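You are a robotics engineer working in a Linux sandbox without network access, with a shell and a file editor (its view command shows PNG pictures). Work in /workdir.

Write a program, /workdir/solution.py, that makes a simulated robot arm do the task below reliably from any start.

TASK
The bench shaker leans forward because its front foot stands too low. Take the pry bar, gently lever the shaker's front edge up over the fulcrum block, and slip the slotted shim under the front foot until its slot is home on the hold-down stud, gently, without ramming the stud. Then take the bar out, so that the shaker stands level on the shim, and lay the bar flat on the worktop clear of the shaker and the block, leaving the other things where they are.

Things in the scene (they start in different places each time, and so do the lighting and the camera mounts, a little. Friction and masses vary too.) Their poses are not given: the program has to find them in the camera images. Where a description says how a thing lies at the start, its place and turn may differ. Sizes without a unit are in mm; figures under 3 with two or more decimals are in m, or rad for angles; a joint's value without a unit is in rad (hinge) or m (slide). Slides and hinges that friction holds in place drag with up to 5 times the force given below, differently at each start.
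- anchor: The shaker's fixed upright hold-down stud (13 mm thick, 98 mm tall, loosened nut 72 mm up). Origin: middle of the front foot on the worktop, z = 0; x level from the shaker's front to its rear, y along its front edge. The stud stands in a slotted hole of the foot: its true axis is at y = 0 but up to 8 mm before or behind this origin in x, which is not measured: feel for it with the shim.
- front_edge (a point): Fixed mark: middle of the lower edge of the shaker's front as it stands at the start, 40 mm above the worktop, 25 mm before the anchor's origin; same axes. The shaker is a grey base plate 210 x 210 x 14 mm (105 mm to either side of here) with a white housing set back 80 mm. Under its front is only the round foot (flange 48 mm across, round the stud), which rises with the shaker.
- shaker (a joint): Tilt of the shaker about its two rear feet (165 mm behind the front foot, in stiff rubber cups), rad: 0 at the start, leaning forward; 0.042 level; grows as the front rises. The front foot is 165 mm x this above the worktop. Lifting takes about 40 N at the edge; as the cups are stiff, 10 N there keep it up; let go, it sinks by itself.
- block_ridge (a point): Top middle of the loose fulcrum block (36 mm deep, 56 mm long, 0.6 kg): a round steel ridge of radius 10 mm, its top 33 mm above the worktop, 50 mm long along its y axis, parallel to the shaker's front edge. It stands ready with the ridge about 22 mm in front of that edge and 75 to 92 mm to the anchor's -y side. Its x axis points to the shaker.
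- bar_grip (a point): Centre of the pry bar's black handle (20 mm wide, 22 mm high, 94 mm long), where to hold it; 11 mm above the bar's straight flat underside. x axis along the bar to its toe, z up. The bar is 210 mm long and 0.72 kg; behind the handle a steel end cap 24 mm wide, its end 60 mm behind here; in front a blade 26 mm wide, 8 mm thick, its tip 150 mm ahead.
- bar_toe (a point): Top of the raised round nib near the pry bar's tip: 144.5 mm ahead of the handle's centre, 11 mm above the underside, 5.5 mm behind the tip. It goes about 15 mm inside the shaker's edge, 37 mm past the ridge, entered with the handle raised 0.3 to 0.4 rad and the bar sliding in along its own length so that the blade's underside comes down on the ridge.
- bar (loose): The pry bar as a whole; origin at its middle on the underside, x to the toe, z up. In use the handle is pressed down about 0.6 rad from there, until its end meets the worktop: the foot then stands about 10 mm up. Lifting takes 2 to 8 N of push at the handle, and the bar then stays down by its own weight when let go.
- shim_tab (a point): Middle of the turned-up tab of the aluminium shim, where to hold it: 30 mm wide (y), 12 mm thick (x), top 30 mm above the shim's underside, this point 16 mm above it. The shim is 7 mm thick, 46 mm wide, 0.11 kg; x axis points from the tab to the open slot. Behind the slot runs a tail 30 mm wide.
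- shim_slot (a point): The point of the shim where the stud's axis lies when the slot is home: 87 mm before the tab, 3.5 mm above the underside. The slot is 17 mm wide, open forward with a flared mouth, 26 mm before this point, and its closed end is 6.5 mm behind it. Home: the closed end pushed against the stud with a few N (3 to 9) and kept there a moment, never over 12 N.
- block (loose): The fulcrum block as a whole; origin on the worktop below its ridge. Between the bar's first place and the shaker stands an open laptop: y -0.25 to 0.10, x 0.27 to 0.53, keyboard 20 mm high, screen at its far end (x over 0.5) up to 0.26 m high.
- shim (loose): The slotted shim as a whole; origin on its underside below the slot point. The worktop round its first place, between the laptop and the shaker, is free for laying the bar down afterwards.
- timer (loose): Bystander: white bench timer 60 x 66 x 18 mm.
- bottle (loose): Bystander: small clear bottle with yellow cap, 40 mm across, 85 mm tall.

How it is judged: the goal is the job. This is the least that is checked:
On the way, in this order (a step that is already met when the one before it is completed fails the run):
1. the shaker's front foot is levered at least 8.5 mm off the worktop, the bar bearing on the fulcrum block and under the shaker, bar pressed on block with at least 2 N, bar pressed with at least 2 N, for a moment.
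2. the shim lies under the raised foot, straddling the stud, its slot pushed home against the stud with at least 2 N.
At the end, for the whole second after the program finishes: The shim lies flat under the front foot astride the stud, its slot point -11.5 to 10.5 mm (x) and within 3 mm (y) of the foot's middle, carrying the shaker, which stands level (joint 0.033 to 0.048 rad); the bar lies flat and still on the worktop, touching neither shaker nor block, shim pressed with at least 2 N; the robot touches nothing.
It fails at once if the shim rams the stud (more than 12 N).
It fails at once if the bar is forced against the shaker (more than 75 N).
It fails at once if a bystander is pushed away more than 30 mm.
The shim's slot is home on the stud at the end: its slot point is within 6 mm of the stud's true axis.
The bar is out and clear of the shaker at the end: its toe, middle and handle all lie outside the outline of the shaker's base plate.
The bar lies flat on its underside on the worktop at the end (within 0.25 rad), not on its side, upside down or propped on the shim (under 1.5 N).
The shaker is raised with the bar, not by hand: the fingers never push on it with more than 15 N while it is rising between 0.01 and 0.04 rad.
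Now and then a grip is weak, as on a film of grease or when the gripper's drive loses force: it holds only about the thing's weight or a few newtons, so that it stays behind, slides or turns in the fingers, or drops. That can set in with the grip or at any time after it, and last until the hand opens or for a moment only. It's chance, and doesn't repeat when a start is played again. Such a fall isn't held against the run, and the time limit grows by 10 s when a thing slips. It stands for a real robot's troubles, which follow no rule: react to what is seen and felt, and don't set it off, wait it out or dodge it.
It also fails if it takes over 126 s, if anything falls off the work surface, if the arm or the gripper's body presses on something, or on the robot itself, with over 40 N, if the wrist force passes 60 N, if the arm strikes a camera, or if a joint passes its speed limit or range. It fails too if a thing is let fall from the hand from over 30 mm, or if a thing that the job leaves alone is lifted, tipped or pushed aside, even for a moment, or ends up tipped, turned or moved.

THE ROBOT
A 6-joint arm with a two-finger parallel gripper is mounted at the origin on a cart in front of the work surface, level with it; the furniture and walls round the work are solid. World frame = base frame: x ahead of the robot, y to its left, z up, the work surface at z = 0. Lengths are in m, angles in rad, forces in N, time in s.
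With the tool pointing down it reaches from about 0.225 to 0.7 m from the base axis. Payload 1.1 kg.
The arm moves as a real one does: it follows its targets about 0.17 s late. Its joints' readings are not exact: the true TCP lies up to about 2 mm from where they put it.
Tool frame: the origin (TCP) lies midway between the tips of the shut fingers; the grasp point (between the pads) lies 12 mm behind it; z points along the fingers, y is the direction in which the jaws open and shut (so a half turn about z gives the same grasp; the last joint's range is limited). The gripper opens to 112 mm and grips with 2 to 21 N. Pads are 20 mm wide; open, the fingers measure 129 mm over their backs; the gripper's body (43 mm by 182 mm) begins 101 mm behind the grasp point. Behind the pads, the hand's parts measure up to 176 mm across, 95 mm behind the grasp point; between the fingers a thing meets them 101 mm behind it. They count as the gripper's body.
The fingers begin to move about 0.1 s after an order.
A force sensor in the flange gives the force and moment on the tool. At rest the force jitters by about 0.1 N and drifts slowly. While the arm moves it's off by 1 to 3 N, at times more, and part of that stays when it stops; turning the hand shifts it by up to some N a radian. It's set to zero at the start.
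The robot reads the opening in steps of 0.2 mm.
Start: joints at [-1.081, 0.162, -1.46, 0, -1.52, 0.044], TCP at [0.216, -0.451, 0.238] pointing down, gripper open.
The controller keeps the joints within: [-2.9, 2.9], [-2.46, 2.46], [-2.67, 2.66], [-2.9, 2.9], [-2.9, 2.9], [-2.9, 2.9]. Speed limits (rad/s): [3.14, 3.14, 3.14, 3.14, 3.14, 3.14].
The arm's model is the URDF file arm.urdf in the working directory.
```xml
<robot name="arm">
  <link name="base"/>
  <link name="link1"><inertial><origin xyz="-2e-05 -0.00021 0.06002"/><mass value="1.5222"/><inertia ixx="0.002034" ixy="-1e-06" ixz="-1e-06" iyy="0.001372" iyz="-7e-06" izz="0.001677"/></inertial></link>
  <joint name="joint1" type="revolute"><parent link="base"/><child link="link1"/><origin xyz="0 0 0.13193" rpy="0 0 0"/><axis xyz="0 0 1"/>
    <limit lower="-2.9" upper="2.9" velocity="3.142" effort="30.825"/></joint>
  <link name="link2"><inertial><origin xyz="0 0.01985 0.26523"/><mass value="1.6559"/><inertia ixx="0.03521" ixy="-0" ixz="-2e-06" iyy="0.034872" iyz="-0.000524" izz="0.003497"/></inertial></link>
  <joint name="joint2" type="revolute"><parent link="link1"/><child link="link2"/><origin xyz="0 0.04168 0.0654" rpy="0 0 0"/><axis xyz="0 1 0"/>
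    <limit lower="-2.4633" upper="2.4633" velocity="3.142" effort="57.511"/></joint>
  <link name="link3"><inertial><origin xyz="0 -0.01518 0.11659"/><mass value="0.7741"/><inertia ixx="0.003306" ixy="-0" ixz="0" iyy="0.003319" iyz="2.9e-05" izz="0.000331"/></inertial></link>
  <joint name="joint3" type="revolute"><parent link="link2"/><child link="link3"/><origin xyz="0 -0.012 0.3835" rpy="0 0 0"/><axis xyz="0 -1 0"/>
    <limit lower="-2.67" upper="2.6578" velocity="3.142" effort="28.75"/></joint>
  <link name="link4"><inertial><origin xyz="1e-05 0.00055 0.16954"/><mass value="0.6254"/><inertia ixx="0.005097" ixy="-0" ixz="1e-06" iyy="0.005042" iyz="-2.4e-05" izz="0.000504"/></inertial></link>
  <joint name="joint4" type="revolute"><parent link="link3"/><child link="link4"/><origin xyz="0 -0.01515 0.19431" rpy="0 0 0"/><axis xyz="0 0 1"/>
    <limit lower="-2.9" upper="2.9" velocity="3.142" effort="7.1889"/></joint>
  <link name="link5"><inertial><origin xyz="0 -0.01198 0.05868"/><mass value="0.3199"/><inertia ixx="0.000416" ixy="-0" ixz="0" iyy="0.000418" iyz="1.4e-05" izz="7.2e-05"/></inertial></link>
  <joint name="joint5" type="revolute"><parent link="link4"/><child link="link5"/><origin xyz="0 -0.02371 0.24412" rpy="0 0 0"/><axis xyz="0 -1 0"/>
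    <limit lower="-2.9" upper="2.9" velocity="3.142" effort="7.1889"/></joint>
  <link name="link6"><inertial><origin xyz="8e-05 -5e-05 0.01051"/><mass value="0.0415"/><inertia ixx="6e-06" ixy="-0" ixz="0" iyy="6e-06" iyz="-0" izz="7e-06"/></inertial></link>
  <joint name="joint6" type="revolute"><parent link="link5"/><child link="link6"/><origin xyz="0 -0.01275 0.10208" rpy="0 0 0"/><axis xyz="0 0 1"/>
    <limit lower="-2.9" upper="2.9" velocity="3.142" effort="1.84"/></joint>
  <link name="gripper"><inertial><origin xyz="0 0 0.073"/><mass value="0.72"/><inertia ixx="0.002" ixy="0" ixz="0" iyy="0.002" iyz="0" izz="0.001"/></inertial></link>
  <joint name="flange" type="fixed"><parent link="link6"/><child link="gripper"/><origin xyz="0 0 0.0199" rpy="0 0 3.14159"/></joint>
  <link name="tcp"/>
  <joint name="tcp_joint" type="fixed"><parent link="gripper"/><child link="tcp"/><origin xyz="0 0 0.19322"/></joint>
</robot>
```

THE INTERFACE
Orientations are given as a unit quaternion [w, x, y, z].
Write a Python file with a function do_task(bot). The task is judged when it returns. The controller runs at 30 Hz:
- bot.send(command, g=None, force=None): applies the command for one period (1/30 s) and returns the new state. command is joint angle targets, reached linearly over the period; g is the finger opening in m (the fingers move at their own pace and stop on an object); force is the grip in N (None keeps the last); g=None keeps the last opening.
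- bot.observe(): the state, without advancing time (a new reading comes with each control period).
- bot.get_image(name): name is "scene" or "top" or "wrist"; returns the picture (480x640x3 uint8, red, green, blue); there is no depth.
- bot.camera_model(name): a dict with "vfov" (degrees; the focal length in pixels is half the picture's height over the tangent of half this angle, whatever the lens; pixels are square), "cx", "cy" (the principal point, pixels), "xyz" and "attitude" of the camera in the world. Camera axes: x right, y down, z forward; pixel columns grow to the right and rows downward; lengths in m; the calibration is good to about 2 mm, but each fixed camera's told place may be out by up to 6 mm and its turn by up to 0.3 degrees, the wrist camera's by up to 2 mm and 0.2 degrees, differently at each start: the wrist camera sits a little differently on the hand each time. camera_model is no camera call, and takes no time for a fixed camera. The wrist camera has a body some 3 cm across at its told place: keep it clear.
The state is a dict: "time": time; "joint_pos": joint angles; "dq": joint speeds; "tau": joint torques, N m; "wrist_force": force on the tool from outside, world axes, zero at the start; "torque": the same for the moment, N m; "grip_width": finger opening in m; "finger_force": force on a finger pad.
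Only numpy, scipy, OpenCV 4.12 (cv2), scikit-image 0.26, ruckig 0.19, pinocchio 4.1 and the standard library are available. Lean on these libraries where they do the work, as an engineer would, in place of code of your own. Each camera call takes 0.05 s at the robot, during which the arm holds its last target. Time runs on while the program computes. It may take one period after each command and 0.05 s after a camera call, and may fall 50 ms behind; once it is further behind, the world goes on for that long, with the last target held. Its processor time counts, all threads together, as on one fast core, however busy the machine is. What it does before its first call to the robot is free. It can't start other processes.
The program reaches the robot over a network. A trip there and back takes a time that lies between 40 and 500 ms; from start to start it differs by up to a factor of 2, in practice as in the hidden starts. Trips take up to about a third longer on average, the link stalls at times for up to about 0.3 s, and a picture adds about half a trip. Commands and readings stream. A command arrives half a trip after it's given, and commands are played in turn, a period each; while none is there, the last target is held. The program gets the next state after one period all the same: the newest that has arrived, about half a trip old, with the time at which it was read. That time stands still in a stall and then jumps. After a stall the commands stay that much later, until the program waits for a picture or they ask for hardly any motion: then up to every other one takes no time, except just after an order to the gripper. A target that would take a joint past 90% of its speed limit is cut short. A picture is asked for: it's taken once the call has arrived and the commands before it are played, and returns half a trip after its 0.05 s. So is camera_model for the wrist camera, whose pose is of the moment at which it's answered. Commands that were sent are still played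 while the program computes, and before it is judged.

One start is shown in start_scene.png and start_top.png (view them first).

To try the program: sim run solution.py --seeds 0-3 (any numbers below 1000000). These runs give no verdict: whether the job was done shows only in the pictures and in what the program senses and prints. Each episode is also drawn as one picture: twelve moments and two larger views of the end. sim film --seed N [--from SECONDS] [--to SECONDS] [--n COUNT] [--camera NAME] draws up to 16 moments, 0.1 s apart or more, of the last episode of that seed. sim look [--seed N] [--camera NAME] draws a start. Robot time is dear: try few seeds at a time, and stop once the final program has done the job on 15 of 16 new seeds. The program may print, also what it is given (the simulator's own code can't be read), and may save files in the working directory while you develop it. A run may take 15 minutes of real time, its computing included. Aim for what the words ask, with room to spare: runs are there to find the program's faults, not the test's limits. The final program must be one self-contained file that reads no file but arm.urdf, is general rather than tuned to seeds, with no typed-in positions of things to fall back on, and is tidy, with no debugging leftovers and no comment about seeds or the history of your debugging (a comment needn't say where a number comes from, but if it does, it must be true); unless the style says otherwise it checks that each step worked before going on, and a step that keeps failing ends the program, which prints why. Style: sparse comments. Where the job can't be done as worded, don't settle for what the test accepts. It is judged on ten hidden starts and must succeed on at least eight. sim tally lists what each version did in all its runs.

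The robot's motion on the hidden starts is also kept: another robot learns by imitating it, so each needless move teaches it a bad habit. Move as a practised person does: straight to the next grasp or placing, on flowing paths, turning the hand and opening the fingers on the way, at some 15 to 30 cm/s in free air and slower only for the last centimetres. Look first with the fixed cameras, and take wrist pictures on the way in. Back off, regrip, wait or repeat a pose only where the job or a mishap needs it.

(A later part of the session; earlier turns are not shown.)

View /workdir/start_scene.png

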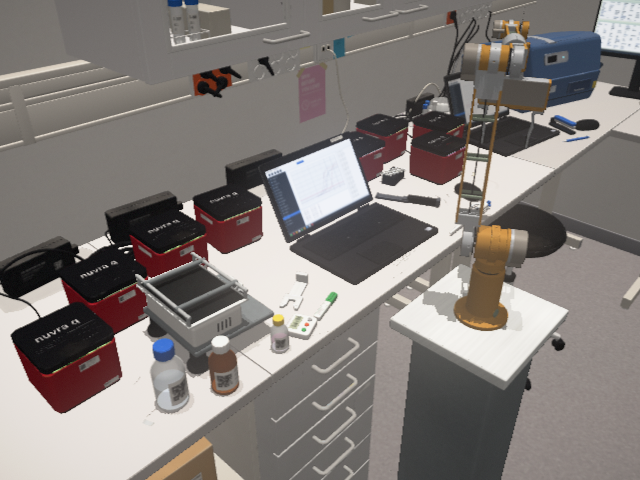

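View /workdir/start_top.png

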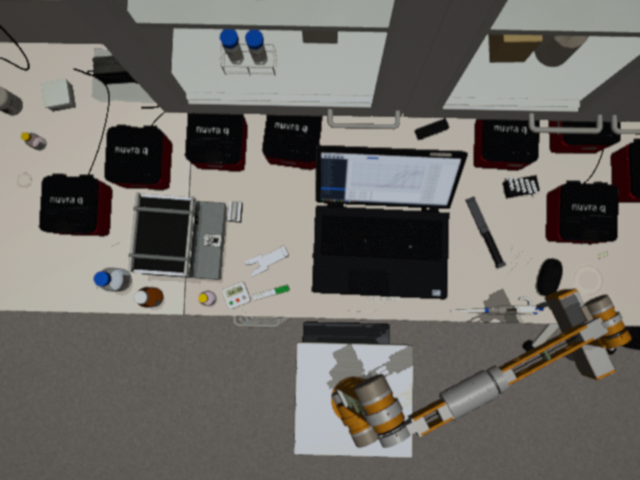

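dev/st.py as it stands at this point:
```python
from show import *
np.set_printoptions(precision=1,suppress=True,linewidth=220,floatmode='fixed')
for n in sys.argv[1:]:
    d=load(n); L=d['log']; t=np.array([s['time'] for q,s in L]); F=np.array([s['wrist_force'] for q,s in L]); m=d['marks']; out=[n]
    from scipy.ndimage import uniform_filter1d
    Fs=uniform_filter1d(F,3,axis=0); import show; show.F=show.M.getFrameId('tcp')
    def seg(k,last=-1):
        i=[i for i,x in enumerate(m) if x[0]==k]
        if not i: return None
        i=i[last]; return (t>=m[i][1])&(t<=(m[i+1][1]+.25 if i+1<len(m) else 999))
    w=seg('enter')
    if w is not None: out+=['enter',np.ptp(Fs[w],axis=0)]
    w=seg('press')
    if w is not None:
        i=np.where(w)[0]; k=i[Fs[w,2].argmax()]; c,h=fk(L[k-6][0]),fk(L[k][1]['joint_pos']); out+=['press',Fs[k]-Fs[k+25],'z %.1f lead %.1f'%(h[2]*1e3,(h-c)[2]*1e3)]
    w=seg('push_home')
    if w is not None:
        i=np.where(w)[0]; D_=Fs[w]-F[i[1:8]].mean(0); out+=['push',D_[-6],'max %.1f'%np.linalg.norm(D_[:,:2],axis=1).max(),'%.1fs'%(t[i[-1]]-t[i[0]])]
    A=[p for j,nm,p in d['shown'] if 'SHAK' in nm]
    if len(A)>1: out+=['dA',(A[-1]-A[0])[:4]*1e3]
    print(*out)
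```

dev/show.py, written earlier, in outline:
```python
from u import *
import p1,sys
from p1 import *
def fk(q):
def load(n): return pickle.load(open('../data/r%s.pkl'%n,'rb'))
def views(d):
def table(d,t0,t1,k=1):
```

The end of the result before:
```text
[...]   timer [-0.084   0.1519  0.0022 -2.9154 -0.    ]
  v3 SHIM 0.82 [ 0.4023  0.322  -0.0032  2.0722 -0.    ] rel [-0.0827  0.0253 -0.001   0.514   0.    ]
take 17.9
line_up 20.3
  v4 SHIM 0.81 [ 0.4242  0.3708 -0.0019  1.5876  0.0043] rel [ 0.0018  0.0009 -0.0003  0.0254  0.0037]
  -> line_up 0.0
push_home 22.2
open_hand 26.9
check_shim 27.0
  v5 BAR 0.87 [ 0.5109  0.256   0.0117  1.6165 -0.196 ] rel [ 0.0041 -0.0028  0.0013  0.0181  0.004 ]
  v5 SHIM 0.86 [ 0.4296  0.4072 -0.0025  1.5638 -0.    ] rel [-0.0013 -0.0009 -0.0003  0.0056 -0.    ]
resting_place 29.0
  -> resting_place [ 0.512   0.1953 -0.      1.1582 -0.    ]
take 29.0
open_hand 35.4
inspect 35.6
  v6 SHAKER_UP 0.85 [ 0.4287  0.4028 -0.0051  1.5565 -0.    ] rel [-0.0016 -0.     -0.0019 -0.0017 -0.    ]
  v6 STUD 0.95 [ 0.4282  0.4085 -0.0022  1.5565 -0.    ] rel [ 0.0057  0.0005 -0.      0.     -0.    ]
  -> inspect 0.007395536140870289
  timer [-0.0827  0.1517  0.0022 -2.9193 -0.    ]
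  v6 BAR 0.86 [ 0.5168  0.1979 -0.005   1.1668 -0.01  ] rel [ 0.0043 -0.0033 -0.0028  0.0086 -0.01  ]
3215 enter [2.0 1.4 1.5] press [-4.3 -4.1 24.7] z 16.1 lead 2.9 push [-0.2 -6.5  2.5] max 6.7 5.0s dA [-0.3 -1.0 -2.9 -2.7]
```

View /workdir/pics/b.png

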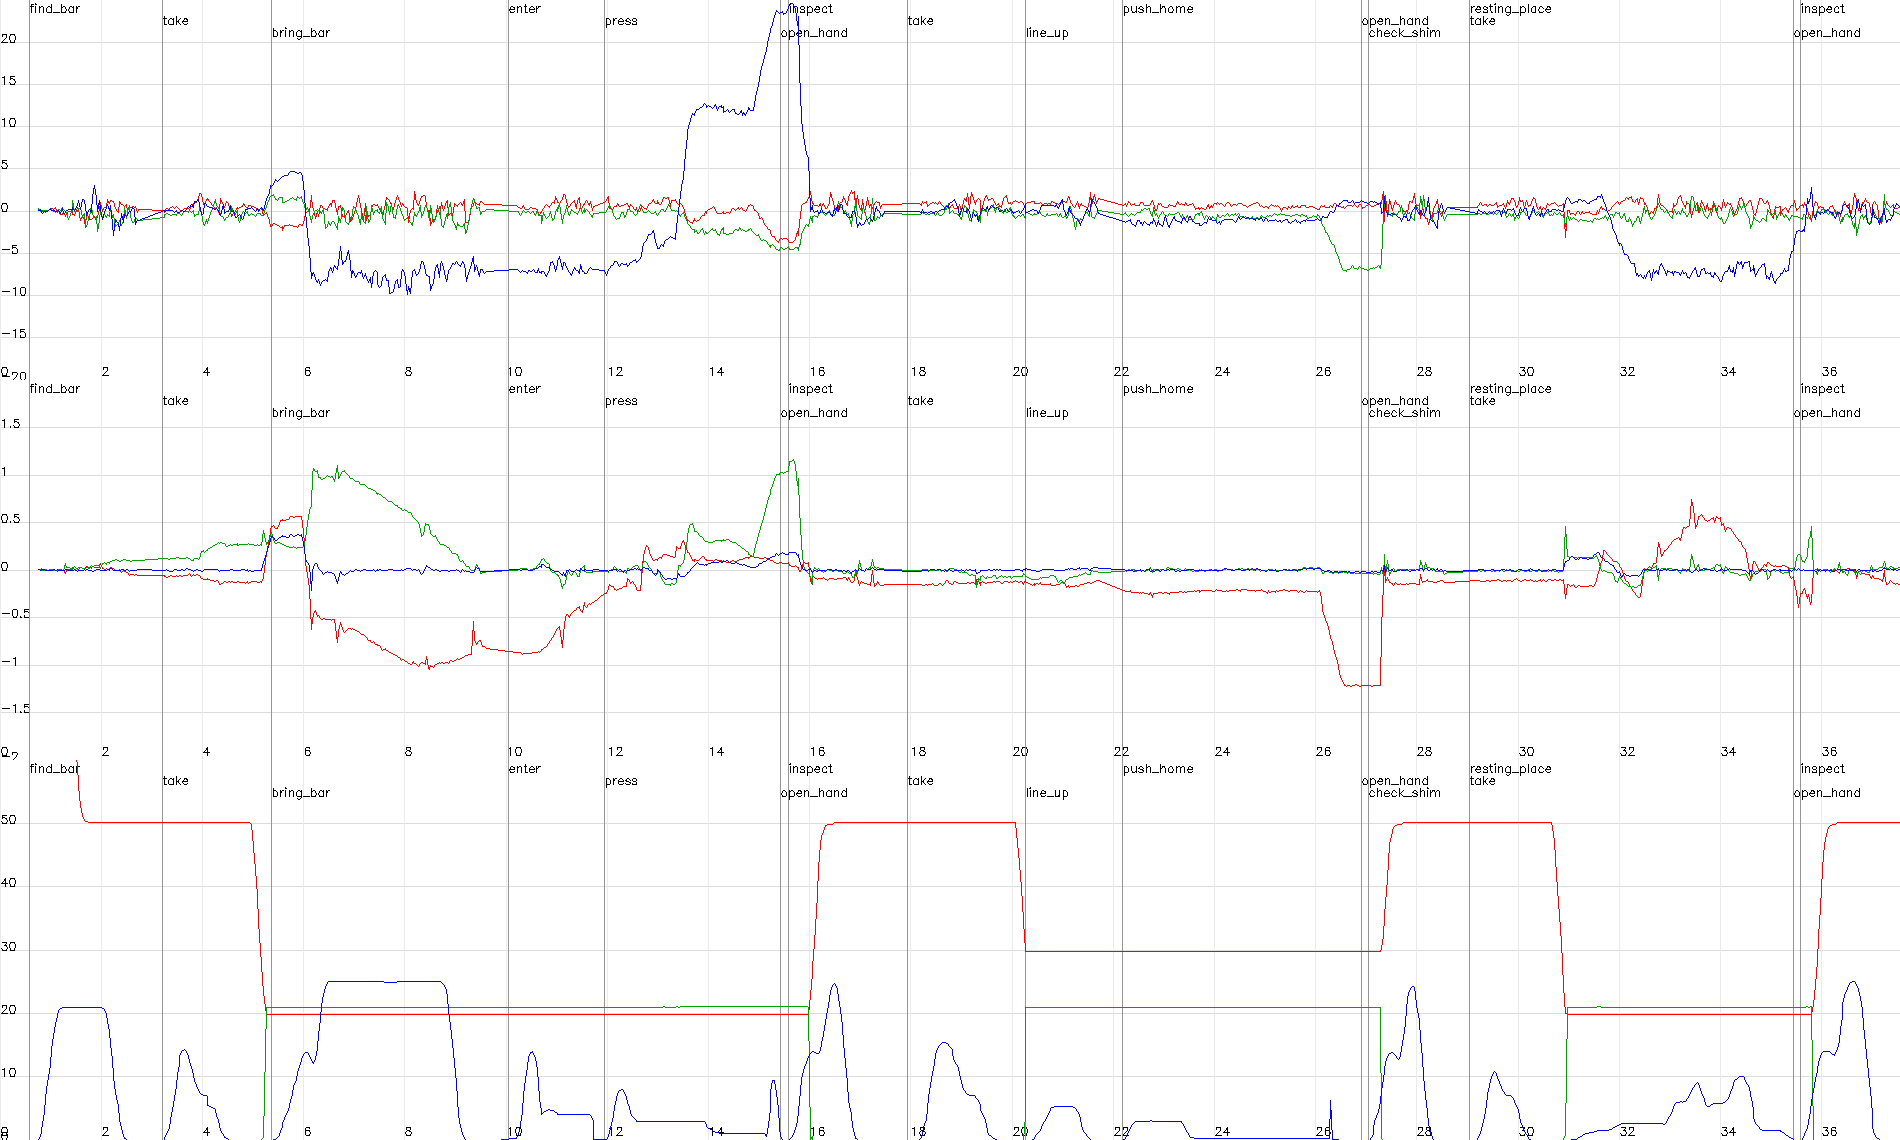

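```bash
cd /workdir; python3 -c "
from scipy.spatial import KDTree; import numpy as np
print(KDTree(np.zeros((0,2))).query(np.ones((3,2)))[0])"; sim run solution.py --seeds 104-107
```

```text
[inf inf inf]
seed 104: ran (44.13 s, 0.91 s of it while the program computed)
  peaks (forces smoothed over 0.04 s; joint_speed as a share of its limit): {'wrist_N': 24.15, 'joint_speed': 0.42}
  printed:
    The foot is 10.4 mm up.
    19.4 s, seating the shim: the grip gave way
    The shim is home, +0.6 mm from where the stud was expected, under 6.2 N.
    Done: the foot rests 7.4 mm up on the shim and the bar lies clear.
seed 105: ran (39.29 s, 0.69 s of it while the program computed)
  peaks (forces smoothed over 0.04 s; joint_speed as a share of its limit): {'wrist_N': 25.99, 'joint_speed': 0.32}
  printed:
    The foot is 10.5 mm up.
    The shim is home, -0.7 mm from where the stud was expected, under 5.9 N.
    Done: the foot rests 7.5 mm up on the shim and the bar lies clear.
seed 106: ran (44.48 s, 1.06 s of it while the program computed)
  peaks (forces smoothed over 0.04 s; joint_speed as a share of its limit): {'wrist_N': 50.8, 'joint_speed': 0.39}
  printed:
    6.0 s, raising the shaker: the grip gave way
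    24.2 s, raising the shaker: the foot is only 6.5 mm up
    34.6 s, raising the shaker: the foot is only 6.1 mm up
    42.9 s, raising the shaker: the foot is only 6.1 mm up
    Stopped: raising the shaker keeps failing.
seed 107: ran (41.55 s, 0.69 s of it while the program computed)
  peaks (forces smoothed over 0.04 s; joint_speed as a share of its limit): {'wrist_N': 24.22, 'joint_speed': 0.49}
  printed:
    The foot is 10.8 mm up.
    The shim is home, -0.5 mm from where the stud was expected, under 5.8 N.
    Done: the foot rests 7.4 mm up on the shim and the bar lies clear.
seed 104 drawn, picture: /workdir/pics/film_76_104.png
seed 105 drawn, picture: /workdir/pics/film_76_105.png
seed 106 drawn, picture: /workdir/pics/film_76_106.png
seed 107 drawn, picture: /workdir/pics/film_76_107.png
4 run
```

View /workdir/pics/film_76_106.png

```bash
cd /workdir; sim film --seed 106 --from 14 --to 24 --n 12 --camera top; sim run dev/try.py --seeds 106 | tee /tmp/o | grep -v drawn; cd dev; p=$(grep -o 'data/r[0-9]*' /tmp/o | cut -c7-); python3 show.py $p; python3 st.py $p
```

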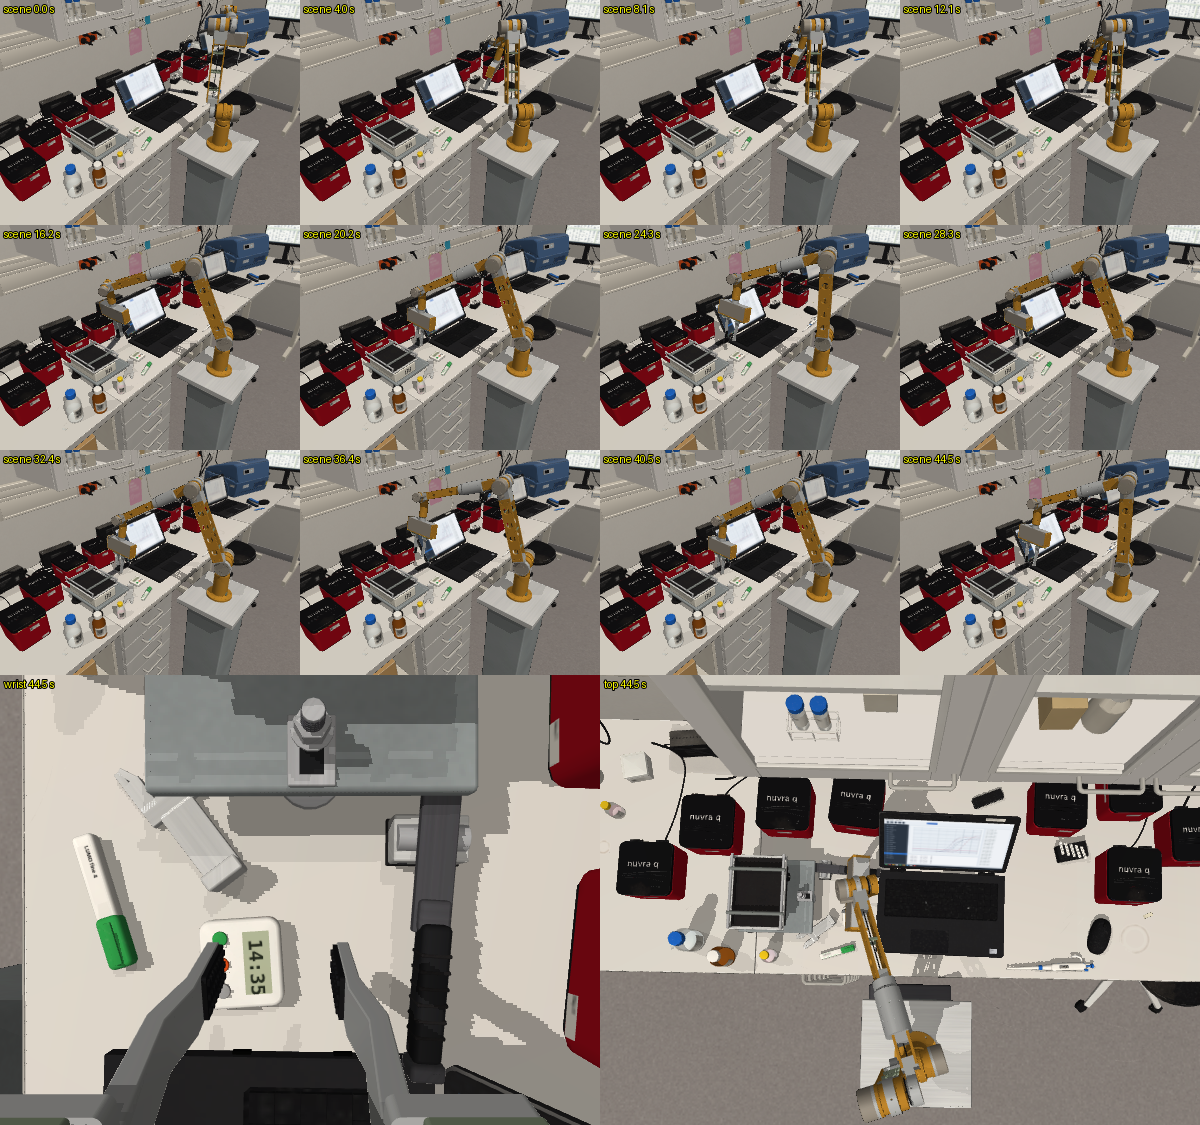

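```text
picture: /workdir/pics/part_0_106.png
seed 106: ran (51.98 s, 1.28 s of it while the program computed)
  peaks (forces smoothed over 0.04 s; joint_speed as a share of its limit): {'wrist_N': 50.98, 'joint_speed': 0.39}
  printed:
    18.6 s, raising the shaker: the foot is only 8.1 mm up
    29.3 s, raising the shaker: the foot is only 8.2 mm up
    39.9 s, raising the shaker: the foot is only 7.9 mm up
    50.5 s, raising the shaker: the foot is only 8.3 mm up
    Stopped: raising the shaker keeps failing.
    data/r3409.pkl hold=[ 0.02   0.     0.006 -0.    -0.25 ] timer=[[-134.0, 47.0, -2959.0], [-134.0, 47.0, -2959.0], [-134.0, 47.0, -2958.0], [-134.0, 47.0, -2959.0]] stud=11.5
    1bar:0.92 2bar:0.87 2shak:0.96 2bloc:0.91 3shak:0.90 3stud:0.98 4bloc:0.49 4bar:0.91 5shak:0.92 5stud:0.98 6bloc:0.46 6bar:0.91 7shak:0.88 7stud:0.97 8bloc:0.50 8bar:0.91 9shak:0.91 9stud:0.98
1 run
find_bar 0.5
  v1 BAR 0.92 [ 0.4134 -0.3623  0.0011  0.2921 -0.    ] rel [ 0.0039 -0.0031  0.0011  0.007  -0.    ]
take 2.9
bring_bar 5.0
  v2 BAR 0.86 [ 0.4812  0.1319  0.077   1.5727 -0.1641] rel [-0.001  -0.001  -0.0007 -0.0028 -0.005 ]
  v2 BAR 0.87 [ 0.4811  0.1327  0.0738  1.5715 -0.1852] rel [-0.0007 -0.0009  0.0021 -0.004  -0.0261]
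  v2 BAR 0.77 [ 0.4816  0.1284  0.0812  1.5783 -0.0515] rel [-0.0043 -0.0014  0.0034  0.0027 -0.0424]
  v2 BAR 0.87 [ 0.4811  0.1323  0.0752  1.5719 -0.1774] rel [-0.0013 -0.001  -0.0024 -0.0035  0.1317]
  v2 SHAKER_DOWN 0.96 [ 0.4424  0.3251 -0.0014  1.5739 -0.    ] rel [ 0.0017 -0.0012 -0.0014 -0.0018  0.    ]
  v2 BLOCK 0.91 [ 0.5302  0.2787 -0.0011  1.5589  0.    ] rel [-0.0466 -0.0876  0.0002 -0.015   0.    ]
enter 8.9
press 11.1
open_hand 16.3
  -> press False
inspect 16.4
  v3 SHAKER_UP 0.90 [ 0.4437  0.3225 -0.0035  1.5707 -0.    ] rel [-0.0025 -0.0013 -0.0012 -0.0032 -0.    ]
  v3 STUD 0.98 [ 0.4437  0.334  -0.0013  1.5707 -0.    ] rel [0.0114 0.0001 0.     0.     0.    ]
  -> inspect 0.008053728887436218
  timer [-0.1338  0.047   0.0014 -2.9586 -0.    ]
let_go 18.6
find_bar 18.6
  v4 BLOCK 0.49 [ 0.5312  0.2776 -0.0009  1.5584 -0.    ] rel [-0.045  -0.0875  0.0005 -0.0124  0.    ]
  v4 BAR 0.76 [ 0.5274  0.1783  0.0124  1.5273 -0.2069] rel [ 0.0094  0.0026  0.0007 -0.0304 -0.007 ]
  v4 BAR 0.91 [ 0.5285  0.1739  0.0267  1.5421 -0.0458] rel [ 0.0052  0.0014  0.0003 -0.0162  0.0042]
  v4 BAR 0.77 [0.529  0.1706 0.0371 1.5492 0.0822] rel [ 0.0005  0.0009 -0.0052 -0.0091 -0.0178]
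  v4 BAR 0.69 [ 0.528   0.168   0.0133  1.5419 -0.1292] rel [-0.0065  0.0009  0.0133 -0.0171 -0.1292]
  v4 BAR 0.80 [ 0.5283  0.1719  0.0217  1.5422 -0.0639] rel [-0.0025  0.0007  0.0117 -0.0168 -0.0639]
  v4 BAR 0.91 [ 0.5285  0.1738  0.0262  1.5423 -0.0375] rel [-0.0007  0.0005  0.0062 -0.0166 -0.0375]
  v4 BAR 0.91 [ 0.5285  0.1739  0.0267  1.5421 -0.0455] rel [0.     0.     0.     0.     0.0002]
  v4 BAR 0.91 [ 0.5285  0.1739  0.0267  1.5421 -0.0455] rel [ 0.  0. -0.  0.  0.]
  v4 BAR 0.91 [ 0.5285  0.1739  0.0267  1.5421 -0.0455] rel [ 0. -0.  0.  0.  0.]
take 20.4
press 22.5
open_hand 26.9
  -> press False
inspect 27.1
  v5 SHAKER_UP 0.92 [ 0.4435  0.3227 -0.0034  1.5716 -0.    ] rel [ 0.0002  0.0002 -0.001   0.0008 -0.    ]
  v5 STUD 0.98 [ 0.4434  0.3342 -0.0013  1.5716 -0.    ] rel [ 0.0115  0.0002  0.0001 -0.      0.    ]
  -> inspect 0.00821011946154331
  timer [-0.1339  0.0469  0.0014 -2.9594 -0.    ]
let_go 29.3
find_bar 29.3
  v6 BLOCK 0.46 [ 0.5309  0.278  -0.001   1.559  -0.    ] rel [-0.0448 -0.0874  0.0004 -0.0125  0.    ]
  v6 BAR 0.77 [ 0.527   0.1787  0.0119  1.528  -0.2046] rel [ 0.0092  0.0028  0.0002 -0.0304 -0.0047]
  v6 BAR 0.91 [ 0.5283  0.1741  0.0272  1.544  -0.0348] rel [ 0.0049  0.0015  0.0007 -0.015   0.0152]
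  v6 BAR 0.77 [0.5287 0.1715 0.0368 1.5489 0.0617] rel [ 0.001   0.001  -0.0055 -0.0101 -0.0383]
  v6 BAR 0.69 [ 0.5281  0.1779  0.0082  1.5447 -0.1666] rel [ 0.0062  0.0019  0.0082 -0.0136 -0.1666]
  v6 BAR 0.85 [ 0.528   0.1744  0.0228  1.5437 -0.0467] rel [ 0.0028  0.0019  0.0128 -0.0147 -0.0467]
  v6 BAR 0.91 [ 0.5282  0.1739  0.0265  1.5445 -0.0255] rel [ 0.0022  0.0017  0.0065 -0.0138 -0.0255]
  v6 BAR 0.91 [ 0.5283  0.1741  0.0271  1.5441 -0.0344] rel [-0.     -0.     -0.0001  0.0001  0.0004]
  v6 BAR 0.91 [ 0.5283  0.1741  0.0271  1.5441 -0.0345] rel [ 0.      0.     -0.     -0.     -0.0001]
  v6 BAR 0.91 [ 0.5283  0.174   0.0272  1.5441 -0.0335] rel [-0.     -0.      0.0001 -0.      0.001 ]
take 30.9
press 33.1
open_hand 37.6
  -> press False
inspect 37.7
  v7 SHAKER_UP 0.88 [ 0.4437  0.3227 -0.0037  1.5705 -0.    ] rel [-0.     -0.0001 -0.0013 -0.0011 -0.    ]
  v7 STUD 0.97 [ 0.4436  0.334  -0.0013  1.5705 -0.    ] rel [0.0114 0.0001 0.     0.     0.    ]
  -> inspect 0.007898745525249256
  timer [-0.1339  0.0469  0.0014 -2.9584 -0.    ]
let_go 39.9
find_bar 39.9
  v8 BLOCK 0.50 [ 0.5304  0.2781 -0.0009  1.5572 -0.    ] rel [-0.0446 -0.0868  0.0005 -0.0133  0.    ]
  v8 BAR 0.78 [ 0.5268  0.1788  0.0118  1.5272 -0.2055] rel [ 0.0092  0.0023  0.0001 -0.0295 -0.0056]
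  v8 BAR 0.91 [ 0.528   0.1743  0.0262  1.5428 -0.0444] rel [ 0.0051  0.001  -0.0003 -0.0145  0.0056]
  v8 BAR 0.73 [0.5286 0.1712 0.0383 1.55   0.0791] rel [ 0.0005  0.0004 -0.0041 -0.0072 -0.0209]
  v8 BAR 0.69 [ 0.528   0.1779  0.0076  1.5455 -0.1641] rel [ 0.0059  0.0018  0.0076 -0.0135 -0.1641]
  v8 BAR 0.80 [ 0.5278  0.1725  0.0215  1.5421 -0.065 ] rel [ 0.0006  0.0019  0.0115 -0.0169 -0.065 ]
  v8 BAR 0.90 [ 0.528   0.1742  0.0256  1.543  -0.0356] rel [ 0.0023  0.0017  0.0056 -0.016  -0.0356]
  v8 BAR 0.90 [ 0.528   0.1743  0.0261  1.5428 -0.0436] rel [-0.      0.     -0.      0.      0.0008]
  v8 BAR 0.90 [ 0.528   0.1743  0.0261  1.5428 -0.0436] rel [-0.  0. -0. -0.  0.]
  v8 BAR 0.90 [ 0.528   0.1743  0.0261  1.5428 -0.0435] rel [-0.     -0.     -0.      0.      0.0001]
take 41.6
press 43.8
open_hand 48.2
  -> press False
inspect 48.3
  v9 SHAKER_UP 0.91 [ 0.4435  0.3228 -0.0033  1.5714 -0.    ] rel [ 0.0001  0.0002 -0.0009  0.0009 -0.    ]
  v9 STUD 0.98 [ 0.4434  0.3342 -0.0013  1.5714 -0.    ] rel [0.0115 0.0001 0.0001 0.     0.    ]
  -> inspect 0.008270245902526749
  timer [-0.134   0.0469  0.0014 -2.9593 -0.    ]
let_go 50.5
3409 enter [1.9 1.9 2.7] press [-4.2 -1.6  6.1] z 27.2 lead 28.3 dA [ 1.1 -2.3 -1.9 -2.6]
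```

View /workdir/pics/a.png

```bash
cd /workdir/dev; python3 - <<'E'
from show import *
d=load('3409'); table(d,11,17,4)
import glob,pickle
r=[]
for f in sorted(glob.glob('../data/r*.pkl')):
    d=pickle.load(open(f,'rb'))
    b=[p for j,n,p in d['shown'] if n=='BLOCK']
    if b: r.append((round(b[0][1],3),round(b[0][0],3),round(b[0][3],2),f[9:13]))
print(*[tuple(map(str,x)) for x in sorted(r)],sep='\n')
E
```

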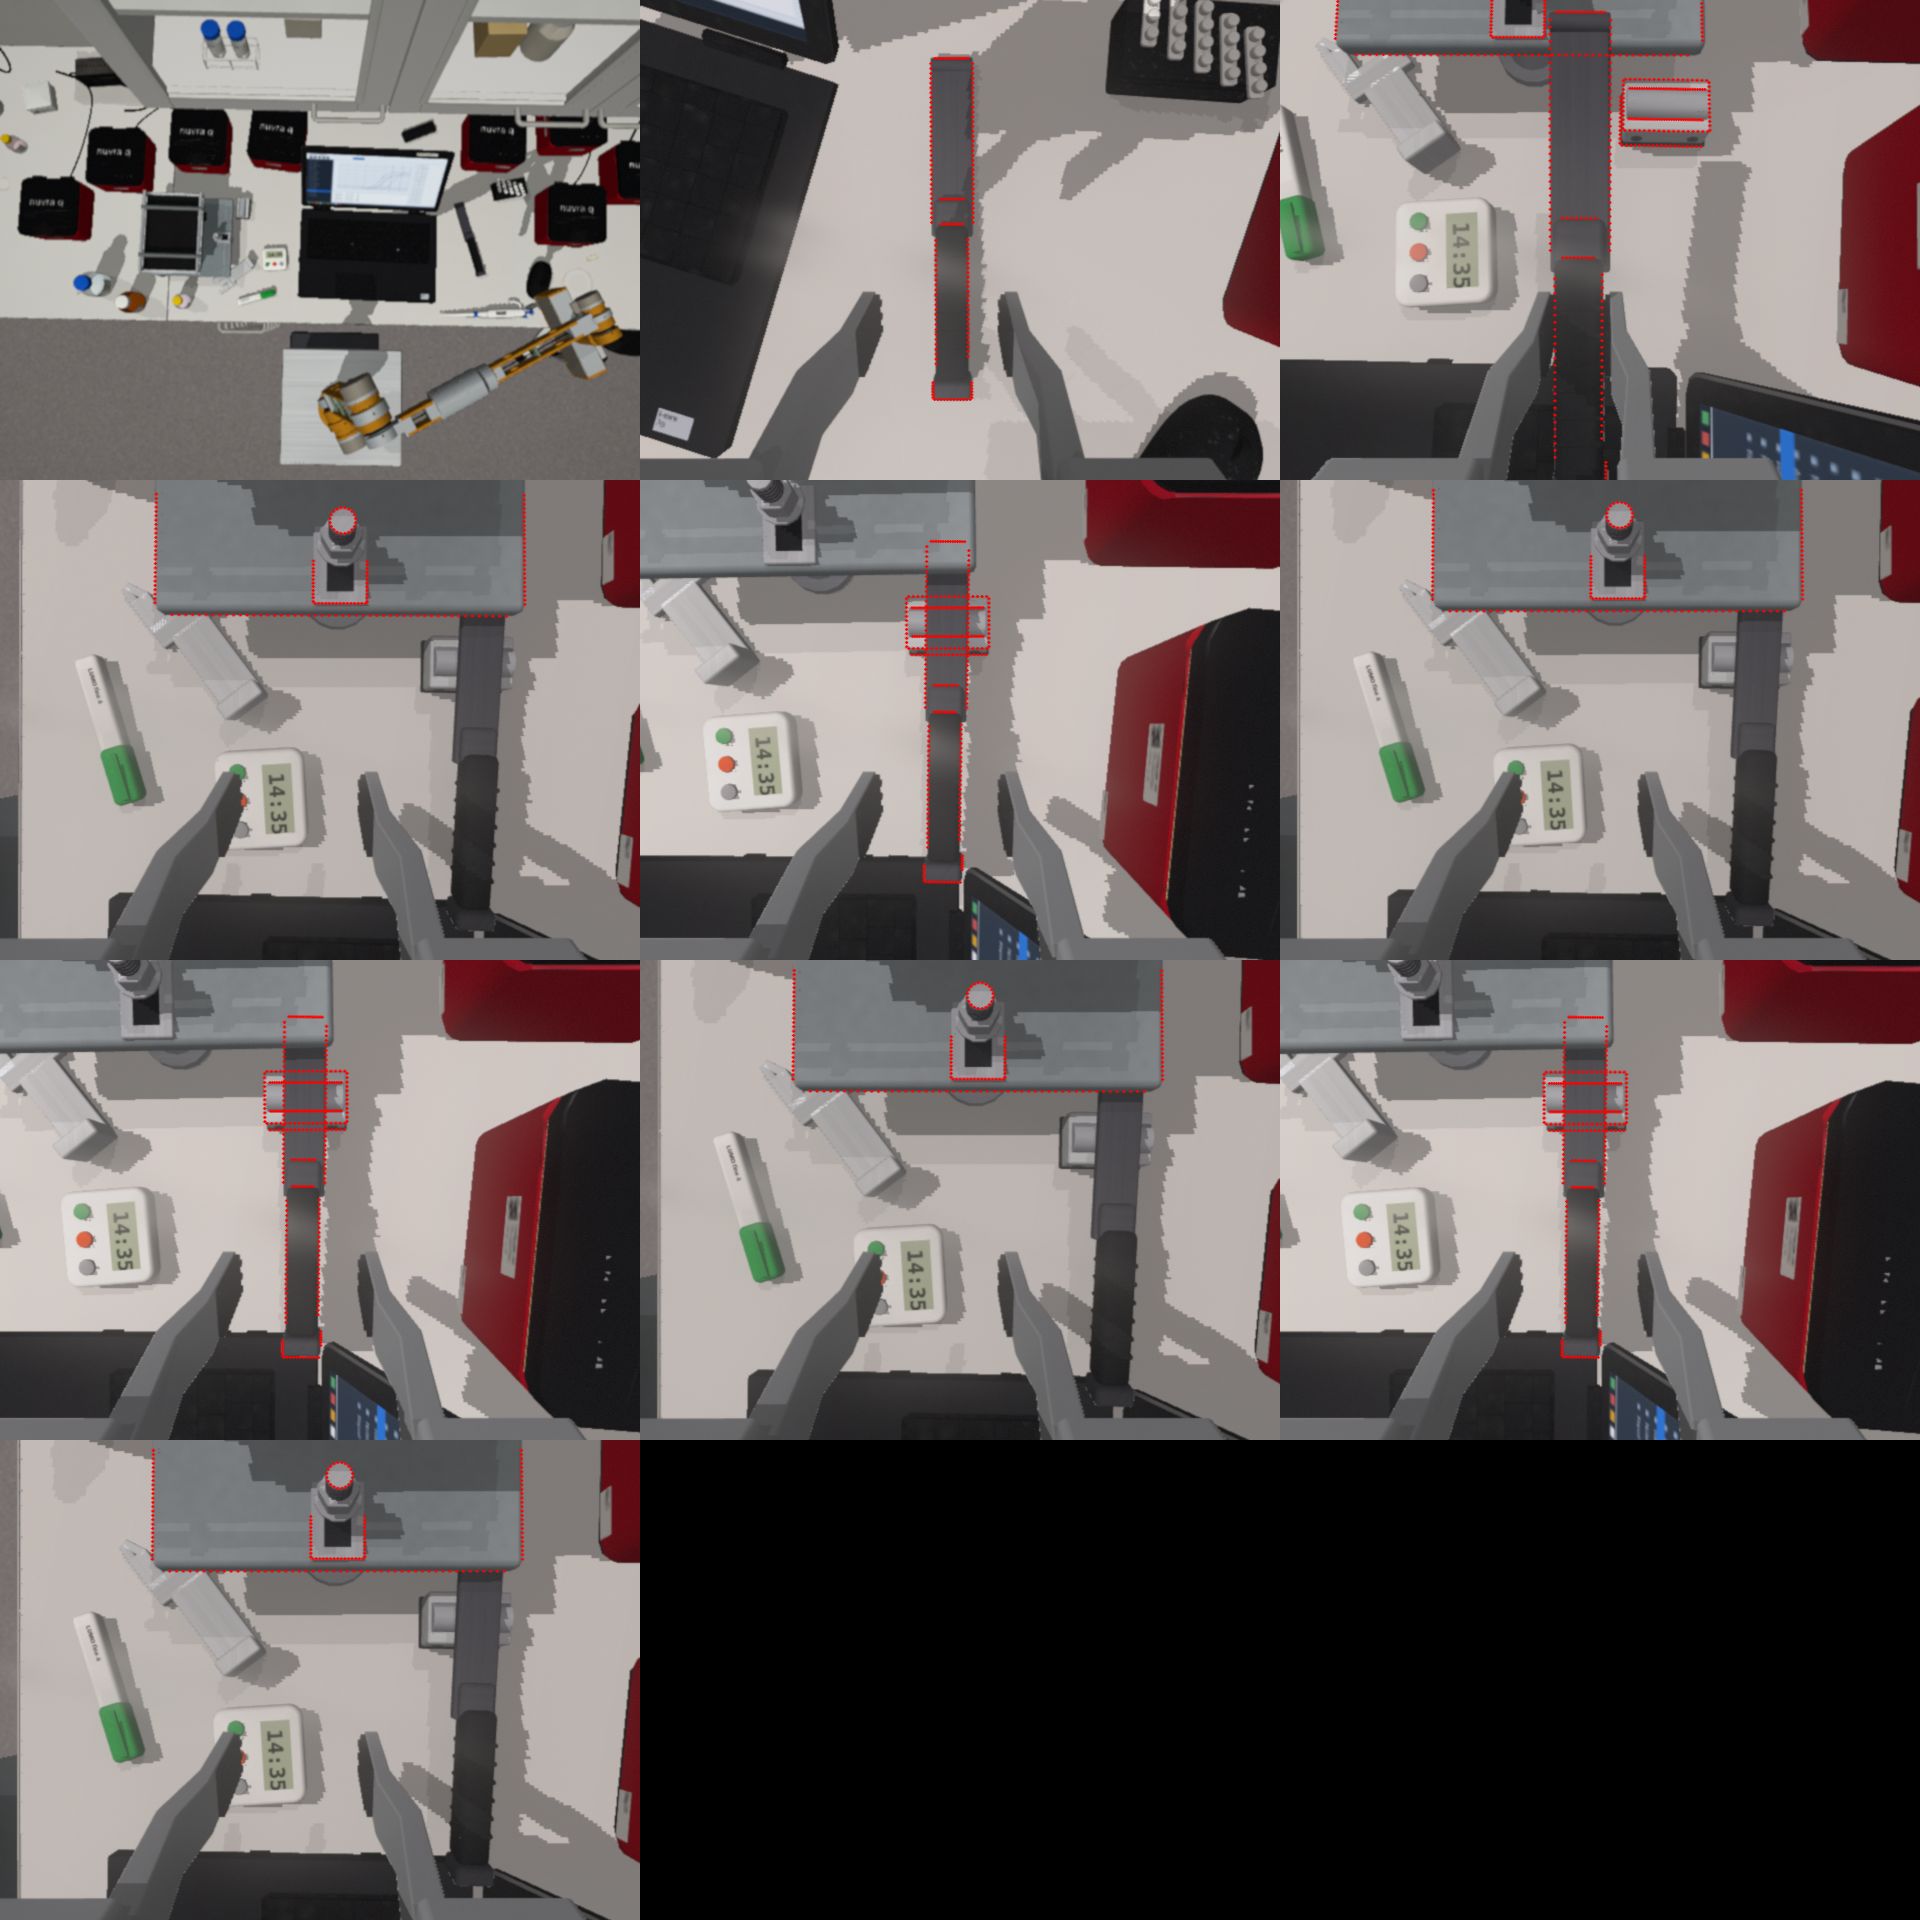

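```text
11.03 [ 527.59  193.18   76.13 1560.61  153.73] [-0.10  9.97 -4.61] [-1.09 -5.80 -5.58] [ 0.35 -0.00 -0.06] 19.8 21.0
11.16 [ 527.52  198.24   73.98 1561.52  154.15] [-0.04  4.93 -2.57] [-0.73 -4.55 -5.68] [ 0.38  0.01 -0.04] 19.8 21.0
11.30 [ 527.60  201.98   72.39 1561.97  154.43] [-0.12  0.33 -2.76] [ 0.01 -5.00 -5.58] [ 0.41  0.01 -0.04] 19.8 21.0
11.43 [ 527.65  203.06   71.90 1561.99  154.57] [-0.20 -2.57 -6.32] [-0.98 -4.88 -5.48] [ 0.40  0.02 -0.06] 19.8 21.0
11.57 [ 528.38  204.18   71.16 1565.34  147.37] [-0.95 -5.41 -9.96] [-0.91 -4.67 -6.19] [ 0.30  0.04 -0.05] 19.8 21.0
11.68 [ 528.70  204.02   68.37 1562.95  121.73] [ -1.34  -6.74 -11.75] [-0.35 -4.47 -4.86] [ 0.39  0.02 -0.04] 19.8 21.0
11.82 [ 528.40  201.77   64.63 1558.45   72.72] [ -1.46  -5.69 -12.76] [-0.85 -4.80 -4.24] [ 0.37  0.01 -0.03] 19.8 21.0
11.96 [ 528.45  199.71   60.60 1558.22   21.14] [ -1.95  -4.31 -11.97] [-0.83 -4.54 -4.94] [ 0.28  0.03 -0.04] 19.8 21.0
12.09 [ 528.48  198.07   56.34 1558.48  -29.66] [ -2.37  -3.18 -10.40] [-1.27 -5.20 -5.17] [ 0.28  0.03 -0.03] 19.8 21.0
12.16 [ 528.51  197.33   54.31 1558.66  -51.02] [ -2.78  -2.93 -11.10] [-0.42 -4.92 -4.53] [ 0.21  0.01 -0.04] 19.8 21.0
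12.37 [ 527.77  195.50   48.95 1559.25  -95.76] [-2.49 -1.61 -8.97] [ 0.28 -4.91 -5.14] [ 0.10 -0.11 -0.08] 19.8 21.0
12.50 [ 526.96  194.54   46.47 1559.64 -112.30] [ -2.23  -1.21 -10.33] [-0.28 -5.04 -4.77] [ 0.04 -0.11 -0.09] 19.8 21.0
12.63 [ 526.83  194.36   44.94 1560.68 -130.46] [ -2.64  -1.54 -12.74] [-0.96 -5.71 -2.09] [-0.09  0.01 -0.08] 19.8 21.0
12.77 [ 526.83  194.41   44.23 1561.42 -147.64] [ -3.09  -1.99 -15.97] [-0.35 -4.77  3.07] [-0.25  0.02 -0.14] 19.8 21.0
12.90 [ 527.11  194.41   43.01 1563.42 -158.77] [ -3.50  -2.22 -18.74] [-2.34 -5.26  8.28] [-0.06  0.35 -0.04] 19.8 21.0
13.03 [ 527.56  194.40   41.83 1566.60 -163.44] [ -3.94  -2.24 -21.55] [-2.69 -6.43 12.10] [0.20 0.67 0.07] 19.8 21.0
13.16 [ 528.32  194.35   40.58 1570.93 -165.68] [ -4.70  -2.04 -24.30] [-3.18 -6.05 13.13] [0.28 0.70 0.09] 19.8 21.0
13.29 [ 529.10  194.22   38.42 1572.73 -166.44] [ -5.54  -1.64 -25.85] [-3.09 -6.30 14.50] [0.23 0.68 0.19] 19.8 21.1
13.40 [ 528.83  194.04   37.21 1571.83 -166.80] [ -5.60  -1.45 -26.88] [-6.47 -6.99 19.98] [0.21 1.31 0.21] 19.8 21.0
13.56 [ 527.78  193.81   34.64 1563.92 -167.00] [ -5.05  -1.40 -25.70] [-10.59  -9.10  24.74] [0.13 2.07 0.23] 19.8 21.0
13.70 [ 527.34  193.77   33.43 1562.05 -167.85] [ -5.12  -1.54 -25.86] [-13.85  -9.40  29.20] [0.11 2.61 0.26] 19.8 21.1
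13.83 [ 526.63  193.69   30.80 1560.53 -167.71] [ -4.93  -1.66 -24.59] [-11.42  -9.32  22.37] [-0.11  2.36  0.12] 20.0 21.0
13.96 [ 526.57  193.54   30.18 1559.73 -167.94] [ -5.38  -1.69 -25.33] [-14.42  -9.81  31.24] [-0.05  2.83  0.18] 20.0 21.1
14.09 [ 526.59  193.55   30.14 1559.82 -168.22] [ -5.91  -1.89 -26.66] [-15.83 -10.42  35.27] [-0.03  3.14  0.24] 20.0 21.1
14.23 [ 526.60  193.57   30.10 1559.93 -168.78] [ -6.43  -2.10 -27.98] [-17.37 -11.46  38.38] [-0.01  3.43  0.27] 20.0 21.1
14.37 [ 526.61  193.58   30.08 1560.09 -169.24] [ -6.95  -2.29 -29.32] [-18.26 -11.53  40.49] [-0.05  3.69  0.31] 20.0 21.1
14.49 [ 526.62  193.57   30.06 1560.34 -169.60] [ -7.47  -2.48 -30.66] [-19.60 -12.05  41.84] [-0.10  3.94  0.36] 20.0 21.2
14.62 [ 526.63  193.58   30.05 1560.51 -169.99] [ -8.00  -2.68 -32.01] [-20.90 -12.29  44.04] [-0.12  4.22  0.41] 20.0 21.2
14.76 [ 526.66  193.93   28.29 1560.50 -170.97] [ -8.53  -3.22 -31.61] [-16.90 -10.53  39.40] [0.05 3.49 0.31] 20.0 21.2
14.90 [ 526.68  194.09   27.40 1560.87 -171.31] [ -9.06  -3.56 -32.08] [-17.67 -11.88  40.22] [-0.04  3.63  0.34] 20.0 21.2
15.03 [ 526.70  194.10   27.38 1561.10 -171.68] [ -9.59  -3.76 -33.42] [-19.30 -12.15  42.06] [-0.08  3.95  0.38] 20.0 21.2
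15.16 [ 526.69  194.11   27.32 1561.31 -172.07] [-10.10  -3.96 -34.73] [-20.77 -12.72  45.50] [-0.08  4.21  0.42] 20.0 21.2
15.28 [ 526.74  194.52   25.34 1561.45 -172.73] [-10.66  -4.55 -34.11] [-18.11 -11.81  40.74] [0.01 3.71 0.36] 20.0 21.2
15.43 [ 526.75  194.54   25.31 1561.73 -173.12] [-11.18  -4.76 -35.44] [-19.26 -12.37  44.82] [-0.00  3.99  0.39] 20.0 21.2
15.57 [ 526.79  194.90   22.86 1561.52 -174.00] [-11.73  -5.32 -34.35] [-17.12 -10.82  40.24] [0.16 3.52 0.33] 20.0 20.9
15.70 [ 526.79  194.91   22.79 1561.89 -174.21] [-12.10  -5.46 -35.28] [-18.66 -11.66  44.13] [0.13 3.75 0.37] 20.0 20.9
15.80 [ 526.86  195.06   20.77 1561.46 -174.93] [-12.24  -5.64 -33.45] [-16.57 -10.07  39.02] [0.27 3.23 0.29] 20.0 20.9
15.95 [ 526.88  195.08   19.78 1561.47 -175.34] [-10.43  -4.99 -27.66] [-16.97 -10.41  41.52] [0.31 3.32 0.31] 20.0 20.9
16.10 [ 526.93  195.12   18.90 1561.65 -175.62] [ -5.83  -3.30 -14.59] [-15.89 -10.39  38.65] [0.31 3.11 0.28] 20.0 20.9
16.22 [ 526.93  195.10   18.25 1561.35 -175.72] [-1.52 -1.71 -2.67] [-15.69  -9.74  38.66] [0.32 3.04 0.27] 20.0 20.9
16.36 [ 526.78  195.06   18.45 1559.90 -174.45] [-0.53 -1.35 -0.68] [-7.73 -6.70 21.54] [0.41 1.33 0.00] 20.0 20.9
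16.48 [ 526.43  194.95   18.72 1558.90 -170.18] [-0.18 -1.24 -0.92] [-2.29 -4.26  6.18] [ 0.42  0.21 -0.18] 20.0 20.9
16.62 [ 526.20  194.82   19.25 1558.89 -166.02] [ 0.05 -1.11  0.50] [-1.78 -2.98  1.68] [ 0.43  0.05 -0.20] 20.0 20.9
16.76 [ 524.07  190.77   17.16 1561.58 -157.82] [ 2.18  2.94 11.92] [-1.84 -5.35 -0.78] [-0.20  0.06 -0.03] 29.1 0.0
16.90 [ 525.12  190.82   17.06 1560.31 -158.13] [ 1.10  2.90 28.73] [-1.21 -3.85 -0.00] [-0.09  0.05 -0.05] 46.6 0.0
('0.279', '0.53', '1.56', '3409')
('0.29', '0.508', '1.56', '2529')
('0.291', '0.506', '1.61', '2206')
('0.291', '0.508', '1.56', '2868')
('0.292', '0.51', '1.53', '2384')
('0.297', '0.499', '1.54', '2597')
('0.304', '0.509', '1.54', '2111')
('0.307', '0.514', '1.58', '1823')
('0.326', '0.527', '1.56', '2581')
('0.327', '0.521', '1.57', '2106')
('0.329', '0.516', '1.57', '2528')
('0.331', '0.507', '1.57', '1944')
('0.331', '0.532', '1.58', '2380')
('0.334', '0.514', '1.57', '2114')
('0.336', '0.525', '1.6', '2527')
('0.336', '0.525', '1.6', '2864')
('0.337', '0.516', '1.52', '1945')
('0.337', '0.516', '1.6', '1943')
('0.337', '0.526', '1.6', '2600')
('0.338', '0.523', '1.52', '1803')
('0.339', '0.519', '1.58', '2865')
('0.344', '0.535', '1.57', '2108')
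('0.349', '0.512', '1.6', '2589')
('0.35', '0.508', '1.53', '2382')
('0.356', '0.512', '1.53', '2386')
('0.358', '0.505', '1.6', '3215')
('0.359', '0.523', '1.58', '2204')
('0.359', '0.528', '1.63', '1940')
('0.359', '0.53', '1.63', '1783')
('0.36', '0.529', '1.65', '1363')
('0.376', '0.508', '1.52', '2526')
('0.376', '0.508', '1.58', '2208')
```

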